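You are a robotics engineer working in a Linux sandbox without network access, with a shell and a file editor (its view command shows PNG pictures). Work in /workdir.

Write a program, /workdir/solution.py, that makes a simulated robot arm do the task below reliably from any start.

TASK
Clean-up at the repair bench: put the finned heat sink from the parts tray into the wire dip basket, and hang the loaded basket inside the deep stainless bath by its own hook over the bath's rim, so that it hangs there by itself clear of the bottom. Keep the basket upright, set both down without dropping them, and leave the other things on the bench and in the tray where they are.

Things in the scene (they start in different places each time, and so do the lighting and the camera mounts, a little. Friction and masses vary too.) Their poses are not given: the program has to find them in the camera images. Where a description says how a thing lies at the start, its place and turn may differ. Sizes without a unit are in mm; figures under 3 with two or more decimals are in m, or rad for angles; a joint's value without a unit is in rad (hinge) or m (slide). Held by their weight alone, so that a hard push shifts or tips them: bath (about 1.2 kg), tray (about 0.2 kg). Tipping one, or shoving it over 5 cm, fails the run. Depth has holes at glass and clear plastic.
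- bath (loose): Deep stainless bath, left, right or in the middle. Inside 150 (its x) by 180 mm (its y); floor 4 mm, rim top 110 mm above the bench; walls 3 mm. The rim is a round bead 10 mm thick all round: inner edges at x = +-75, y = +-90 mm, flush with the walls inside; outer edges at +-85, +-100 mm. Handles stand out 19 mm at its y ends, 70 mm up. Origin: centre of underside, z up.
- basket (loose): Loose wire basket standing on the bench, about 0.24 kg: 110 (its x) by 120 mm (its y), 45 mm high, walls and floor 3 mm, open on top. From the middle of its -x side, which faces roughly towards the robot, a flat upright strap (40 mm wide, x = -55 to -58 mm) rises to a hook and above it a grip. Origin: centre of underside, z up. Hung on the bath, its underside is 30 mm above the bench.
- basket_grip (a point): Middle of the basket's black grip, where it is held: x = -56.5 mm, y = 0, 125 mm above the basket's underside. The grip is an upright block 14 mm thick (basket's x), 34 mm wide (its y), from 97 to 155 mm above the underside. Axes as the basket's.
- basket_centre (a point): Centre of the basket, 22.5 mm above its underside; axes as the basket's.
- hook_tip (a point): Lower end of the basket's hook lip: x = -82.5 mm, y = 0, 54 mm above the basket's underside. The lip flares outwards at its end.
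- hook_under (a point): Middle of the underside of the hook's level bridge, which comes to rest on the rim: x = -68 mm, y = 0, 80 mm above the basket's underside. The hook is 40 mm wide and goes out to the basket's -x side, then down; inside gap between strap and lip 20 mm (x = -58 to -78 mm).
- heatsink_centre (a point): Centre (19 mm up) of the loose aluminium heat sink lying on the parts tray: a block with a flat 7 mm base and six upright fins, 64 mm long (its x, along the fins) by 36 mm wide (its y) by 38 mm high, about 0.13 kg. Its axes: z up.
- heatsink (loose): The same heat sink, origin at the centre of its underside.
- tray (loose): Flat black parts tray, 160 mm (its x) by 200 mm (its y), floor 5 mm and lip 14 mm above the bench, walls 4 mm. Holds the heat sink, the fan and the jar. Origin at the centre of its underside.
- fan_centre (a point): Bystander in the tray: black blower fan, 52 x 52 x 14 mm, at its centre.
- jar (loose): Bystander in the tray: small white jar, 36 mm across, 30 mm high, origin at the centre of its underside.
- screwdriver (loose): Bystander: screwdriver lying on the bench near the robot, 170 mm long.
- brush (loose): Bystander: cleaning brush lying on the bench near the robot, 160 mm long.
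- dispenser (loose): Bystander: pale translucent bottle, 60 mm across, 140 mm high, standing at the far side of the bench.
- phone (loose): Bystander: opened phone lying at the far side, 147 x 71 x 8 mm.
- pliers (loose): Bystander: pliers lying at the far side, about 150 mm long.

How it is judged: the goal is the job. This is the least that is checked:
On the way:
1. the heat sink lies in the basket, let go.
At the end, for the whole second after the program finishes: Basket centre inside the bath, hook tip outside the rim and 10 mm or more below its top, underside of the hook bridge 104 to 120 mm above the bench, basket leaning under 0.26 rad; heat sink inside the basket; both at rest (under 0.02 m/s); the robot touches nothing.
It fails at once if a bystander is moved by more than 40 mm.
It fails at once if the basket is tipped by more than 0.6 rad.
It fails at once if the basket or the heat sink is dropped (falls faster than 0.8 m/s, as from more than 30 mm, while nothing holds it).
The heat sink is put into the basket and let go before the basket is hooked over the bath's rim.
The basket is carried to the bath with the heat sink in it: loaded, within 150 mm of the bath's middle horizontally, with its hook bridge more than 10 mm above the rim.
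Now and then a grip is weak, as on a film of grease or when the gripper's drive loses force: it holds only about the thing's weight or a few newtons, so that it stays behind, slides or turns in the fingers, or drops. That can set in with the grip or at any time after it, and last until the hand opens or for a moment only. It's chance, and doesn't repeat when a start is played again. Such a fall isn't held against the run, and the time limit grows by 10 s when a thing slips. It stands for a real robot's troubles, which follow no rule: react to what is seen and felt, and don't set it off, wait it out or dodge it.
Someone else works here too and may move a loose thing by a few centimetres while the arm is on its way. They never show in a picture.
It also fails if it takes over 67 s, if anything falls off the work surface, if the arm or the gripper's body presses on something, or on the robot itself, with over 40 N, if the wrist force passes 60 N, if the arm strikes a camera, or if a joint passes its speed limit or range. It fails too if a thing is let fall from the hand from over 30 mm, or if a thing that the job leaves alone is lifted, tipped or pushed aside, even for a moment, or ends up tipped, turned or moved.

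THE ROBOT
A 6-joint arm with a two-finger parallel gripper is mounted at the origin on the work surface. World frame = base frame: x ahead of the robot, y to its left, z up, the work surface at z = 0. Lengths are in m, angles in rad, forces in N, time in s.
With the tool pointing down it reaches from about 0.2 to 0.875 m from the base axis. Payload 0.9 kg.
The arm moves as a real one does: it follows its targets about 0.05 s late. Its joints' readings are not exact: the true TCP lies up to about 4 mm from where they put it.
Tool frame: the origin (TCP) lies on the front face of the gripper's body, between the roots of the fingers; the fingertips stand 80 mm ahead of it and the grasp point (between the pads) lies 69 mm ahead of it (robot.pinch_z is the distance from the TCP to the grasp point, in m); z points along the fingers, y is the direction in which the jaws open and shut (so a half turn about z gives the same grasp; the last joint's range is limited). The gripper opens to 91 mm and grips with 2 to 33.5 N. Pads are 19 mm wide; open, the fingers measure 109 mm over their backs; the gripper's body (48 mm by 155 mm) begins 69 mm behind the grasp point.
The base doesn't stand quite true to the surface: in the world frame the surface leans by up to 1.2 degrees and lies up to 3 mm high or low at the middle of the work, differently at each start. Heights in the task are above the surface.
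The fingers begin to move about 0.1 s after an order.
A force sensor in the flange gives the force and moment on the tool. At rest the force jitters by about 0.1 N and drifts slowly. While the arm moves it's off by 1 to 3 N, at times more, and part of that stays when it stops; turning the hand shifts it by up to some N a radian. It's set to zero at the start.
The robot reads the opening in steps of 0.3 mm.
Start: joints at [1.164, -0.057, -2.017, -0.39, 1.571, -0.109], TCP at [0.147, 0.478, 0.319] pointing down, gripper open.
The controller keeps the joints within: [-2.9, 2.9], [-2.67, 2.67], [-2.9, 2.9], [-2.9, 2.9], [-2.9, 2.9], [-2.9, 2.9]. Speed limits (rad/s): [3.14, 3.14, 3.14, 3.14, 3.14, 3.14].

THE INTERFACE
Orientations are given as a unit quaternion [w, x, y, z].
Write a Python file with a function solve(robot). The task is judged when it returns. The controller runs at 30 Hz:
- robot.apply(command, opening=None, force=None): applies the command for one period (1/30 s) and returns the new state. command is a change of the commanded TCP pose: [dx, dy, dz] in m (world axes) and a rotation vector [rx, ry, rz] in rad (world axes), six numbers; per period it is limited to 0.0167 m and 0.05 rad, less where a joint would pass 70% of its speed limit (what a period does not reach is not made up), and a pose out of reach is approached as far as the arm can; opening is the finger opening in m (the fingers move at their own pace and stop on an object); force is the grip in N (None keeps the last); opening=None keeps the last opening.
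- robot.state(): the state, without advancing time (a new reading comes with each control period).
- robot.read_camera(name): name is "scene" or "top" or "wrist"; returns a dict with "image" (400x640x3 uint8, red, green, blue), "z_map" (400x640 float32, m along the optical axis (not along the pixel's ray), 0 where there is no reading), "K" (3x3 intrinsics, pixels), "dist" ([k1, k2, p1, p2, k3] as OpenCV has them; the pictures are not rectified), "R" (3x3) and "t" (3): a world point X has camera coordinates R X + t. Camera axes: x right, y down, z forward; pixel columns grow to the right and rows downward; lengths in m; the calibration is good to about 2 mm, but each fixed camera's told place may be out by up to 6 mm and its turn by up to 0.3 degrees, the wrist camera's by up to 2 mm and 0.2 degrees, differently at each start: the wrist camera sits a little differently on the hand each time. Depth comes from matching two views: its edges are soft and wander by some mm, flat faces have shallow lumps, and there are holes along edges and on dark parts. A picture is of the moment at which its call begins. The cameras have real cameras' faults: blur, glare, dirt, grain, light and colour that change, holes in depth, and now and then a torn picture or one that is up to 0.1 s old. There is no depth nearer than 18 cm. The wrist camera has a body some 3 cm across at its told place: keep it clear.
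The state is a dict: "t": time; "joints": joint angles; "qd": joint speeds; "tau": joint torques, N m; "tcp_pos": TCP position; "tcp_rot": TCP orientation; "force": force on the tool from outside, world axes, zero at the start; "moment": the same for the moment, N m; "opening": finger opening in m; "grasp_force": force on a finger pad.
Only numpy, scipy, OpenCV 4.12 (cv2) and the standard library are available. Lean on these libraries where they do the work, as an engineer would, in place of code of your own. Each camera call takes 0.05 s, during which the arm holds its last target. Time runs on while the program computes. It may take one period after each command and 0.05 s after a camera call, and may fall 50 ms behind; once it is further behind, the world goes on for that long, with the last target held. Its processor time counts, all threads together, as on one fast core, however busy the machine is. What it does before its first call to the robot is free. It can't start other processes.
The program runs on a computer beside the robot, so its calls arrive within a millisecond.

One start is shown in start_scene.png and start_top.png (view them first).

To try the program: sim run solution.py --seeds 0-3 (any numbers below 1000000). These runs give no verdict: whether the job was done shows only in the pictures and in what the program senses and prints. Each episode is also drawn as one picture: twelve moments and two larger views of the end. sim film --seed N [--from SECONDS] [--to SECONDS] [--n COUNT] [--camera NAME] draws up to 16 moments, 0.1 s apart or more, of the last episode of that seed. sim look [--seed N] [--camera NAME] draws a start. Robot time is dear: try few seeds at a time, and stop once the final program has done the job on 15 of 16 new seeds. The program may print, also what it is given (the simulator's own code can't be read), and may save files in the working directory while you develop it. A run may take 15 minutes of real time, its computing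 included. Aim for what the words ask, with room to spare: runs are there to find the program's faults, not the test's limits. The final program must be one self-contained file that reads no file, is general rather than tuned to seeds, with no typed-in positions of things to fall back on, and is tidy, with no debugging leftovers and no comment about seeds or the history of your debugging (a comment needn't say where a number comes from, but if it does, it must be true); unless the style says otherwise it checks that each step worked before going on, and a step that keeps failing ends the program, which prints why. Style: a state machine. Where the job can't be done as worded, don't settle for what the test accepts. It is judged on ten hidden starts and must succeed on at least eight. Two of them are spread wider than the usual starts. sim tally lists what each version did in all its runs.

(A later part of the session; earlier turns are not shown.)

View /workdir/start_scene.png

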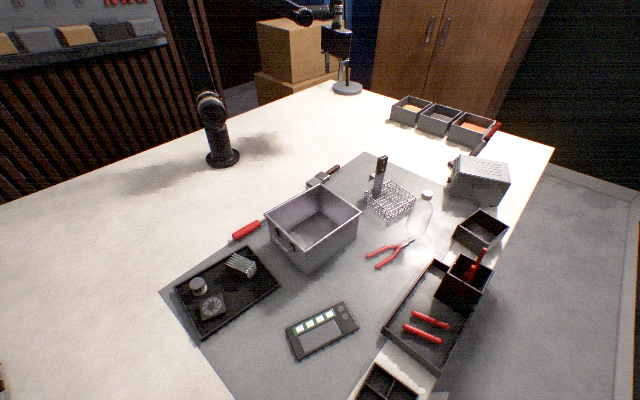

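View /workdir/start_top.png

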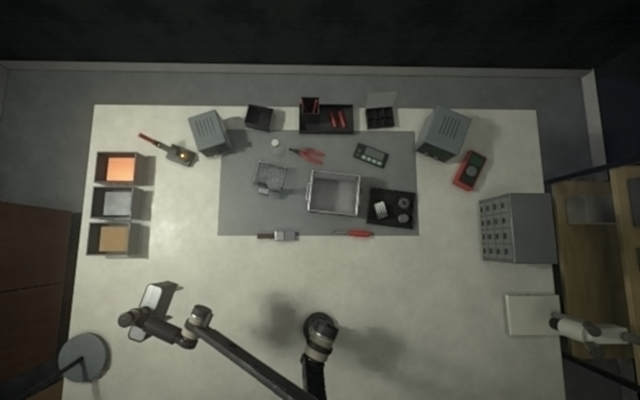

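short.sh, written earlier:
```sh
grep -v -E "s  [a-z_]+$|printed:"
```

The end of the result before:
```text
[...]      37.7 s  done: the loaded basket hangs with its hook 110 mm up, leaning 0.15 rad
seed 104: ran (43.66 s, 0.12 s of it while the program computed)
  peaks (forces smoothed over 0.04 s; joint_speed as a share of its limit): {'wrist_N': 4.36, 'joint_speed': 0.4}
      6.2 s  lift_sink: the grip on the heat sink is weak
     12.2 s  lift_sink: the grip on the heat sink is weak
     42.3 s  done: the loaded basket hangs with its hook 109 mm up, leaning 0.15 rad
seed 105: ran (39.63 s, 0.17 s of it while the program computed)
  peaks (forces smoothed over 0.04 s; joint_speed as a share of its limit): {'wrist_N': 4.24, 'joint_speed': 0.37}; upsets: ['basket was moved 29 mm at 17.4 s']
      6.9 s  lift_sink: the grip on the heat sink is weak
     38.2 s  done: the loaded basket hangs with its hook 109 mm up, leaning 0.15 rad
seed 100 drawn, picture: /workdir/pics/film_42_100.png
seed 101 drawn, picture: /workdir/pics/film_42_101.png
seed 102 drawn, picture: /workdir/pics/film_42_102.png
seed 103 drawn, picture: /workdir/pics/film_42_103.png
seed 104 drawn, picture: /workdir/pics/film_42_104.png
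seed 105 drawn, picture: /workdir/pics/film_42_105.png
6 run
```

```bash
cd /workdir; sim run solution.py --seeds 106-110 | sh short.sh; sim run solution.py --seeds 111-115 | sh short.sh; python3 - <<'E'
import cv2,glob,numpy as np
I=[]
for s in range(100,116):
    i=cv2.imread(sorted(glob.glob(f'pics/film_*_{s}.png'))[-1])
    t=np.hstack([i[450:675,900:1200],cv2.resize(i[675:,:600],(300,225),interpolation=cv2.INTER_AREA)]);cv2.putText(t,str(s),(5,215),0,.7,(0,0,255),2);I.append(t)
I+=[I[0]*0]*2
cv2.imwrite('a.png',np.vstack([np.hstack(I[k:k+3]) for k in range(0,18,3)]))
E
```

View /workdir/a.png

```text
seed 106: ran (31.07 s, 0.13 s of it while the program computed)
  peaks (forces smoothed over 0.04 s; joint_speed as a share of its limit): {'wrist_N': 4.28, 'joint_speed': 0.36}
     29.7 s  done: the loaded basket hangs with its hook 109 mm up, leaning 0.15 rad
seed 107: ran (36.18 s, 0.12 s of it while the program computed)
  peaks (forces smoothed over 0.04 s; joint_speed as a share of its limit): {'wrist_N': 4.24, 'joint_speed': 0.43}
      5.7 s  lift_sink: the grip on the heat sink is weak
     34.8 s  done: the loaded basket hangs with its hook 107 mm up, leaning 0.13 rad
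seed 108: ran (42.63 s, 0.12 s of it while the program computed)
  peaks (forces smoothed over 0.04 s; joint_speed as a share of its limit): {'wrist_N': 5.82, 'joint_speed': 0.39}; upsets: ['basket was moved 27 mm at 15.1 s']
      5.7 s  lift_sink: the grip on the heat sink is weak
     26.7 s  lift_basket: the grip on the basket is weak
     41.2 s  done: the loaded basket hangs with its hook 109 mm up, leaning 0.14 rad
seed 109: ran (31.51 s, 0.17 s of it while the program computed)
  peaks (forces smoothed over 0.04 s; joint_speed as a share of its limit): {'wrist_N': 4.92, 'joint_speed': 0.38}
     30.1 s  done: the loaded basket hangs with its hook 109 mm up, leaning 0.15 rad
seed 110: ran (38.24 s, 0.12 s of it while the program computed)
  peaks (forces smoothed over 0.04 s; joint_speed as a share of its limit): {'wrist_N': 4.87, 'joint_speed': 0.37}
     21.3 s  lift_basket: the basket has shifted in the fingers
     36.8 s  done: the loaded basket hangs with its hook 109 mm up, leaning 0.15 rad
seed 106 drawn, picture: /workdir/pics/film_47_106.png
seed 107 drawn, picture: /workdir/pics/film_47_107.png
seed 108 drawn, picture: /workdir/pics/film_47_108.png
seed 109 drawn, picture: /workdir/pics/film_47_109.png
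seed 110 drawn, picture: /workdir/pics/film_47_110.png
5 run
seed 111: ran (31.12 s, 0.16 s of it while the program computed)
  peaks (forces smoothed over 0.04 s; joint_speed as a share of its limit): {'wrist_N': 4.3, 'joint_speed': 0.38}
     29.7 s  done: the loaded basket hangs with its hook 109 mm up, leaning 0.15 rad
seed 112: ran (31.27 s, 0.14 s of it while the program computed)
  peaks (forces smoothed over 0.04 s; joint_speed as a share of its limit): {'wrist_N': 4.67, 'joint_speed': 0.38}
     29.9 s  done: the loaded basket hangs with its hook 109 mm up, leaning 0.15 rad
seed 113: ran (31.1 s, 0.17 s of it while the program computed)
  peaks (forces smoothed over 0.04 s; joint_speed as a share of its limit): {'wrist_N': 4.79, 'joint_speed': 0.39}
     29.6 s  done: the loaded basket hangs with its hook 109 mm up, leaning 0.15 rad
seed 114: ran (31.28 s, 0.22 s of it while the program computed)
  peaks (forces smoothed over 0.04 s; joint_speed as a share of its limit): {'wrist_N': 4.66, 'joint_speed': 0.42}
     29.8 s  done: the loaded basket hangs with its hook 109 mm up, leaning 0.14 rad
seed 115: ran (30.93 s, 0.17 s of it while the program computed)
  peaks (forces smoothed over 0.04 s; joint_speed as a share of its limit): {'wrist_N': 5.02, 'joint_speed': 0.39}
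     29.5 s  done: the loaded basket hangs with its hook 109 mm up, leaning 0.15 rad
seed 111 drawn, picture: /workdir/pics/film_52_111.png
seed 112 drawn, picture: /workdir/pics/film_52_112.png
seed 113 drawn, picture: /workdir/pics/film_52_113.png
seed 114 drawn, picture: /workdir/pics/film_52_114.png
seed 115 drawn, picture: /workdir/pics/film_52_115.png
5 run
```

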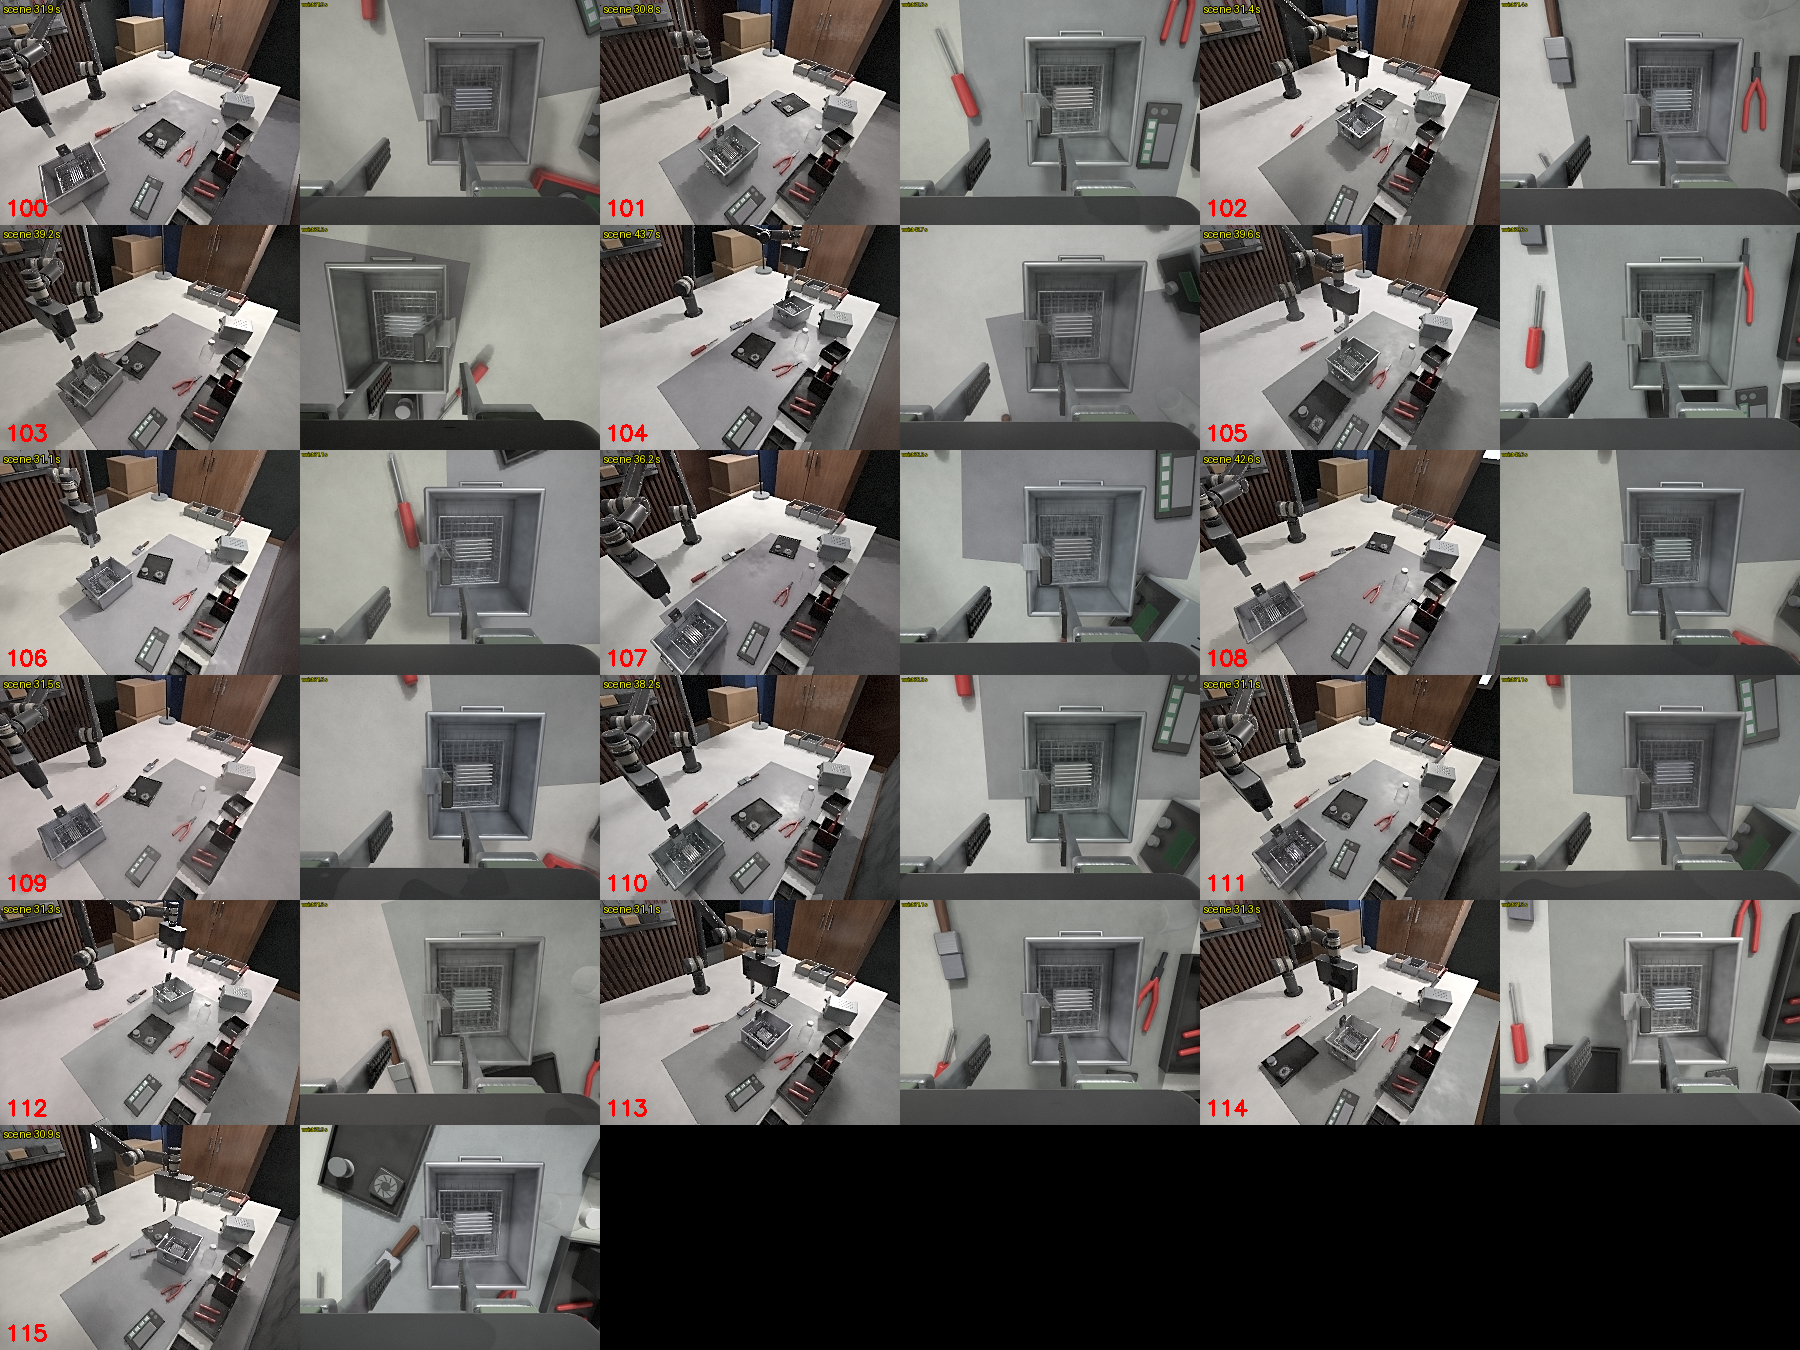

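```bash
cd /workdir; python3 - <<'E'
import cv2,glob,numpy as np
I=[]
for s in range(100,116):
    i=cv2.imread(sorted(glob.glob(f'pics/film_*_{s}.png'))[-1])
    a,b=[cv2.cvtColor(x,cv2.COLOR_BGR2GRAY) for x in (i[:225,:300],i[450:675,900:1200])]
    t=cv2.resize(np.dstack([b,b,a])[50:,20:280],None,fx=1.7,fy=1.7,interpolation=cv2.INTER_CUBIC);cv2.putText(t,str(s),(5,25),0,.7,(0,0,255),2);I.append(t)
cv2.imwrite('a.png',np.vstack([np.hstack(I[k:k+4]) for k in range(0,16,4)]))
E
sim film --seed 110 --from 18.8 --to 25 --n 12; cp $(ls -t pics/part*110.png | head -1) b.png; sim tally solution.py; grep -n -i -E "dbg|seed|pickle|open\(f" solution.py; wc -l solution.py
```

View /workdir/a.png

View /workdir/b.png

```text
picture: /workdir/pics/part_1_110.png
version 1, probe.py: 1 runs, on seeds 0; peak wrist force 0 N, highest fall 0 mm, largest shift of a thing to be left alone 0 mm
version 2, probe.py: 12 runs, on seeds 1-12; peak wrist force 0 N, highest fall 0 mm, largest shift of a thing to be left alone 0 mm
version 3, probe.py: 3 runs, on seeds 2,9,11; peak wrist force 2 N, highest fall 0 mm, largest shift of a thing to be left alone 0 mm
version 4, dev.py: 2 runs, on seeds 0,9; peak wrist force 6 N, highest fall 1 mm, largest shift of a thing to be left alone 0 mm
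version 5, dev.py: 6 runs, on seeds 1-6; peak wrist force 5 N, highest fall 1 mm, largest shift of a thing to be left alone 0 mm
version 6, inj.py: 6 runs, on seeds 1-6; peak wrist force 8 N, highest fall 123 mm, largest shift of a thing to be left alone 0 mm
version 7, inj.py: 4 runs, on seeds 1-4; peak wrist force 10 N, highest fall 107 mm, largest shift of a thing to be left alone 124 mm
version 8, br.py: 2 runs, on seeds 7,11; peak wrist force 5 N, highest fall 1 mm, largest shift of a thing to be left alone 0 mm
version 9, solution.py as it stands: 16 runs, on seeds 100-115; peak wrist force 6 N, highest fall 1 mm, largest shift of a thing to be left alone 0 mm
824:            hand.open(FULL_OPENING)
1015:            hand.open(FULL_OPENING)
1032 solution.py
```

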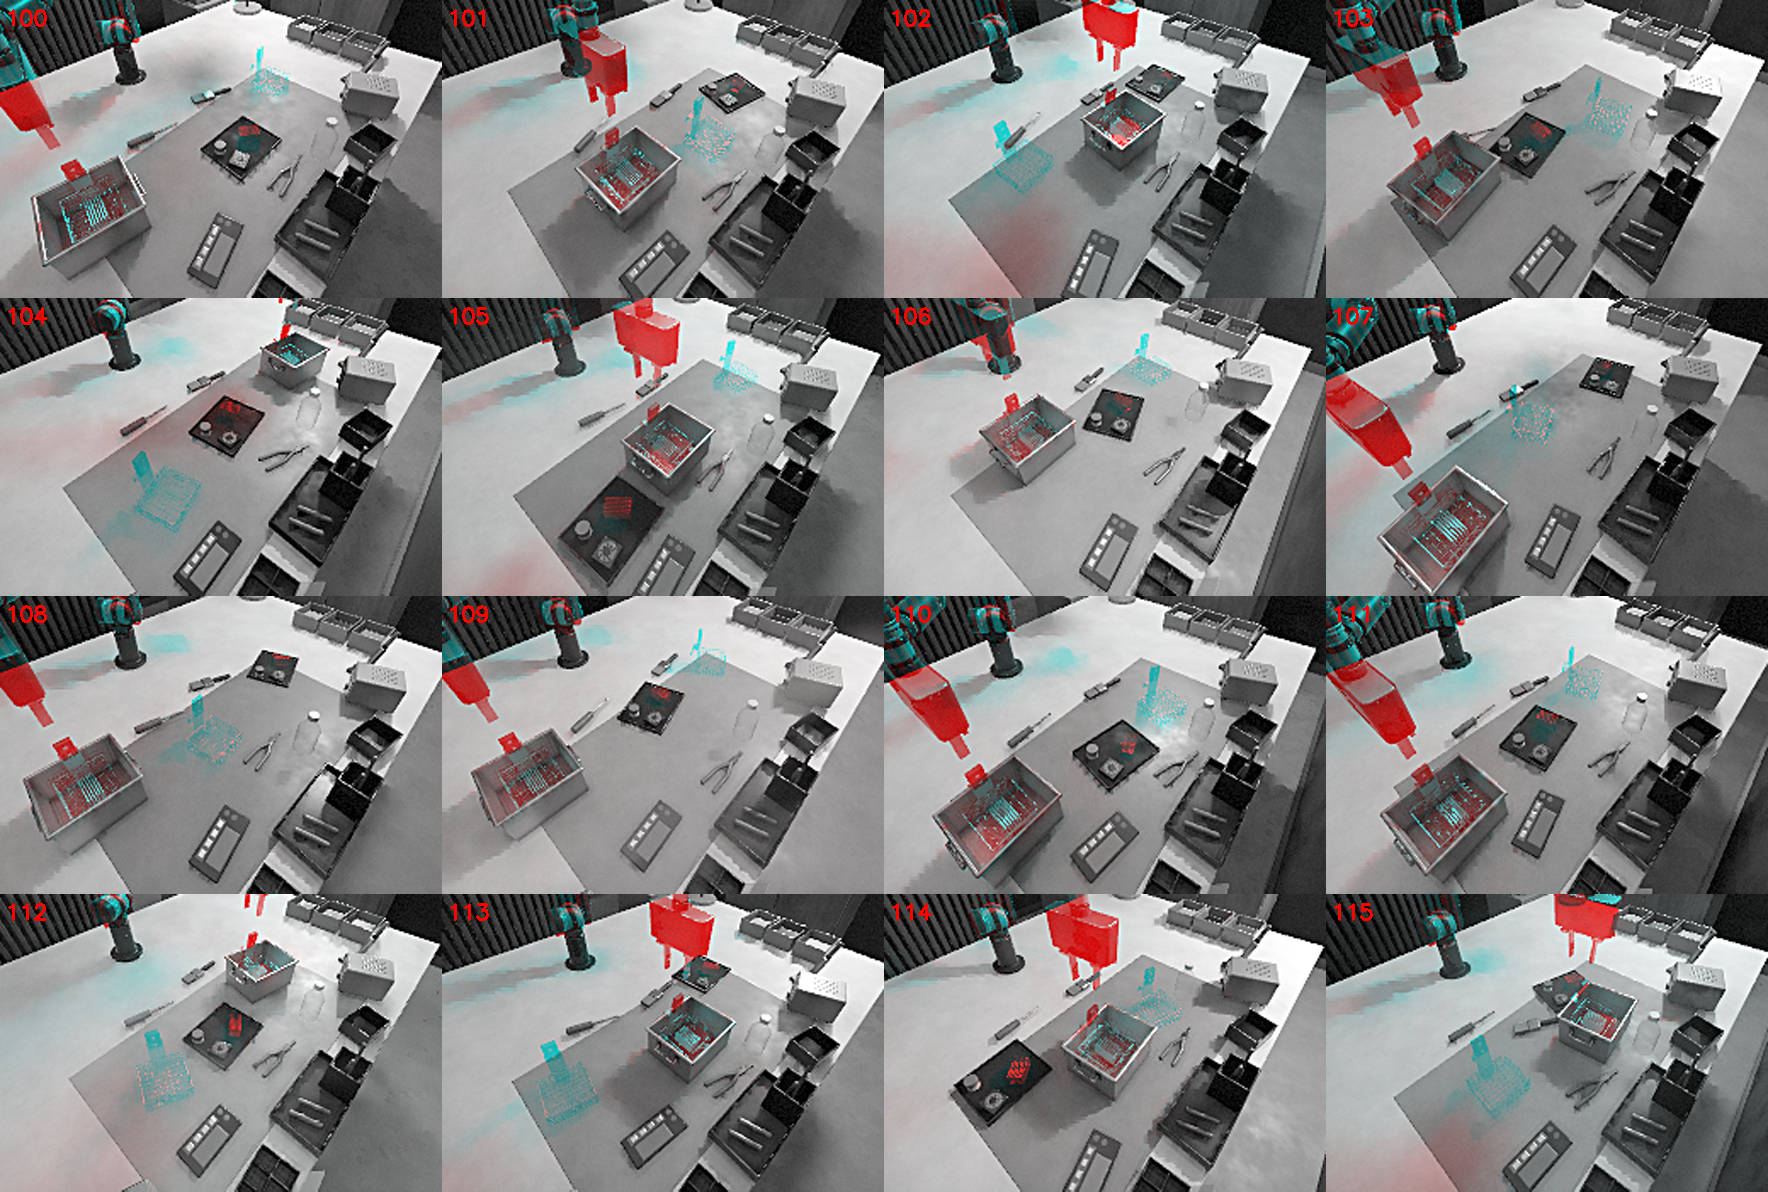

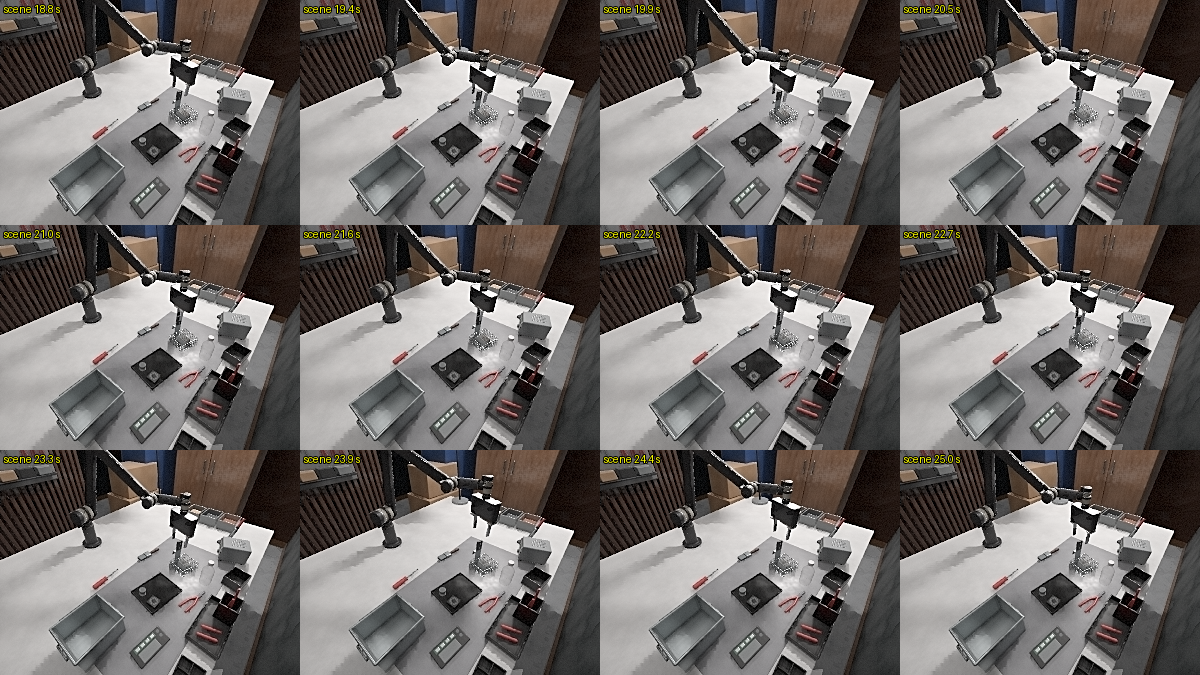

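```bash
cd /workdir; python3 - <<'E'
import cv2,numpy as np
I=[]
for s in range(1,5):
    i=cv2.imread(f'pics/film_34_{s}.png')
    a,b=[cv2.cvtColor(x,cv2.COLOR_BGR2GRAY) for x in (i[:225,:300],i[450:675,900:1200])]
    t=cv2.resize(np.dstack([b,b,a])[50:,20:280],None,fx=2.5,fy=2.5,interpolation=cv2.INTER_CUBIC);cv2.putText(t,str(s),(5,25),0,.7,(0,0,255),2);I.append(t)
cv2.imwrite('a.png',np.vstack([np.hstack(I[k:k+2]) for k in range(0,4,2)]))
import ast,collections,re
src=open('solution.py').read();t=ast.parse(src)
for c in [t]+[n for n in t.body if isinstance(n,ast.ClassDef)]:
    print([k for k,v in collections.Counter(n.name for n in c.body if isinstance(n,ast.FunctionDef)).items() if v>1],end='')
print([n for n in set(re.findall(r'def (\w+)',src)+re.findall(r'\b[A-Z_]{4,}\b',src)) if len(re.findall(r'\b'+n+r'\b',src))<2])
E
sim film --seed 3 --from 8.7 --to 10 --n 12; cp $(ls -t pics/part*_3.png | head -1) b.png; sed -n 1,75p solution.py
```

View /workdir/a.png

View /workdir/b.png

```text
[][][][][][][][]['TM_CCORR', 'solve', 'MORPH_CLOSE', 'MORPH_OPEN']
picture: /workdir/pics/part_2_3.png
"""Put the heat sink into the dip basket and hang the basket on the rim of the bath.

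Things are found in depth pictures: roughly with the fixed cameras, then exactly with the
wrist camera just before each contact.  The job itself is the state machine in class Job.

Lengths are in m and angles in rad.  Poses are 4x4 matrices in the bench frame, which is the
base frame levelled to the work surface.  The hand always points down at the bench.
"""
from collections import Counter, deque, namedtuple

import cv2
import numpy as np
from scipy import ndimage
from scipy.optimize import least_squares
from scipy.spatial.transform import Rotation

PERIOD = 1 / 30
WORK_AREA = (np.array([0.22, -0.58]), np.array([0.82, 0.58]))   # corners of the searched bench

# Hand, in the tool frame.
FINGER_LENGTH = 0.080
FINGER_THICKNESS = 0.009
FULL_OPENING = 0.091
CAMERA = np.array([0.069, 0.019, -0.070])
GRIP_FORCE = 33.0
LAST_JOINT_RANGE = 2.6          # used part of the last joint's range

# Things, in their own frames.
SINK_LENGTH, SINK_WIDTH, SINK_HEIGHT = 0.064, 0.036, 0.038
BASKET_HALF, BASKET_FLOOR = np.array([0.055, 0.060]), 0.003
STRAP_X = -0.058                # outer face of the strap
GRIP_X, GRIP_TOP, GRIP_THICKNESS = -0.0565, 0.155, 0.014
HOOK_UNDER = np.array([-0.068, 0.0, 0.080])
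HOOK_TIP = np.array([-0.0825, 0.0, 0.054])
BASKET_CENTRE = np.array([0.0, 0.0, 0.0225])
BATH_INSIDE = np.array([0.075, 0.090])
RIM_TOP, BEAD = 0.110, 0.010

# Plan.
TRAVEL_Z = 0.29                 # TCP height at which hand and heat sink clear everything
PINCH = np.array([GRIP_X, 0.0, 0.121])      # where the pads take the basket's grip
CARRY_HEIGHT = RIM_TOP + 0.028  # of the basket's underside
WALL_GAP = 0.005                # between strap and wall while the basket is let down


# ---------------------------------------------------------------- geometry

def frame(x=0.0, y=0.0, z=0.0, yaw=0.0, pitch=0.0, roll=0.0):
    pose = np.eye(4)
    pose[:3, :3] = Rotation.from_euler("ZYX", [yaw, pitch, roll]).as_matrix()
    pose[:3, 3] = x, y, z
    return pose


def turned(pivot, **angles):
    """A turn about the point `pivot`."""
    return frame(*pivot, **angles) @ frame(*-pivot)


def to_bench(pose, points):
    return np.asarray(points) @ pose[:3, :3].T + pose[:3, 3]


def to_local(pose, points):
    return (np.asarray(points) - pose[:3, 3]) @ pose[:3, :3]


def yaw_of(pose):
    return np.arctan2(pose[1, 0], pose[0, 0])


def lean_of(pose):
    return np.arccos(np.clip(pose[2, 2], -1, 1))
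```

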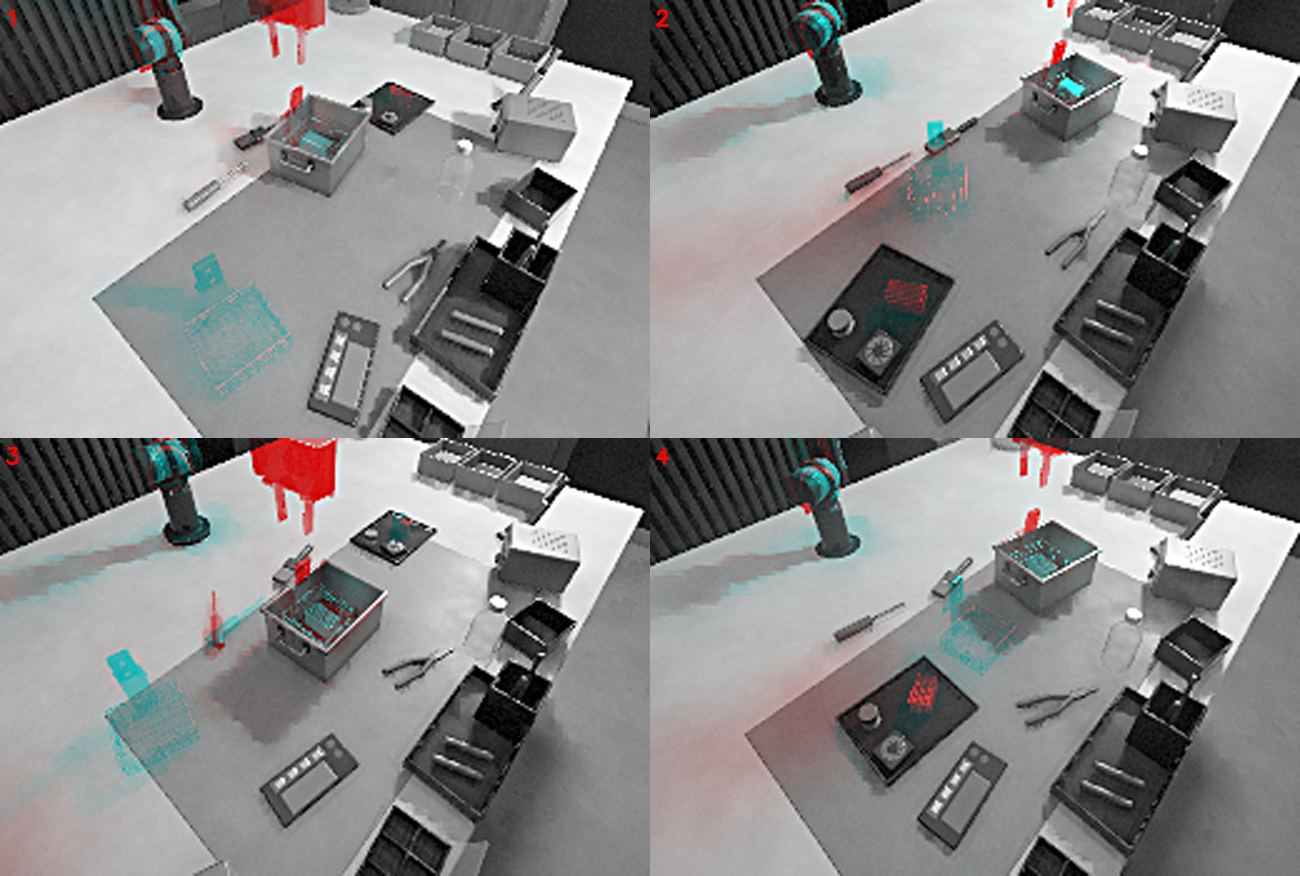

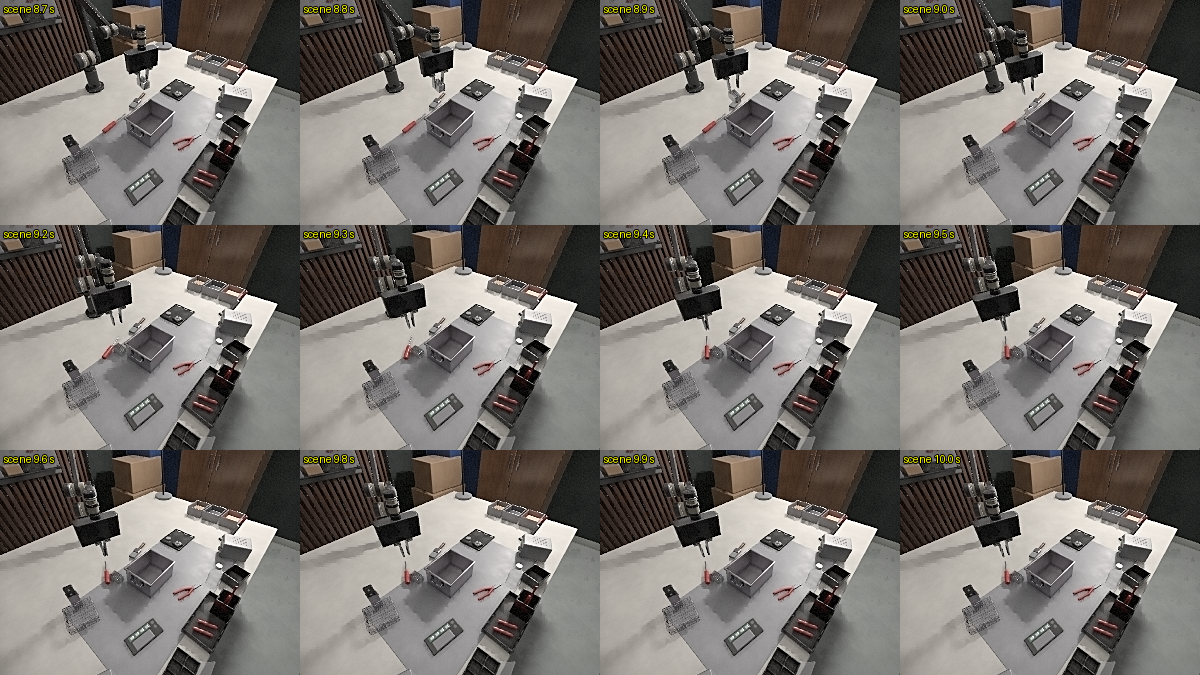

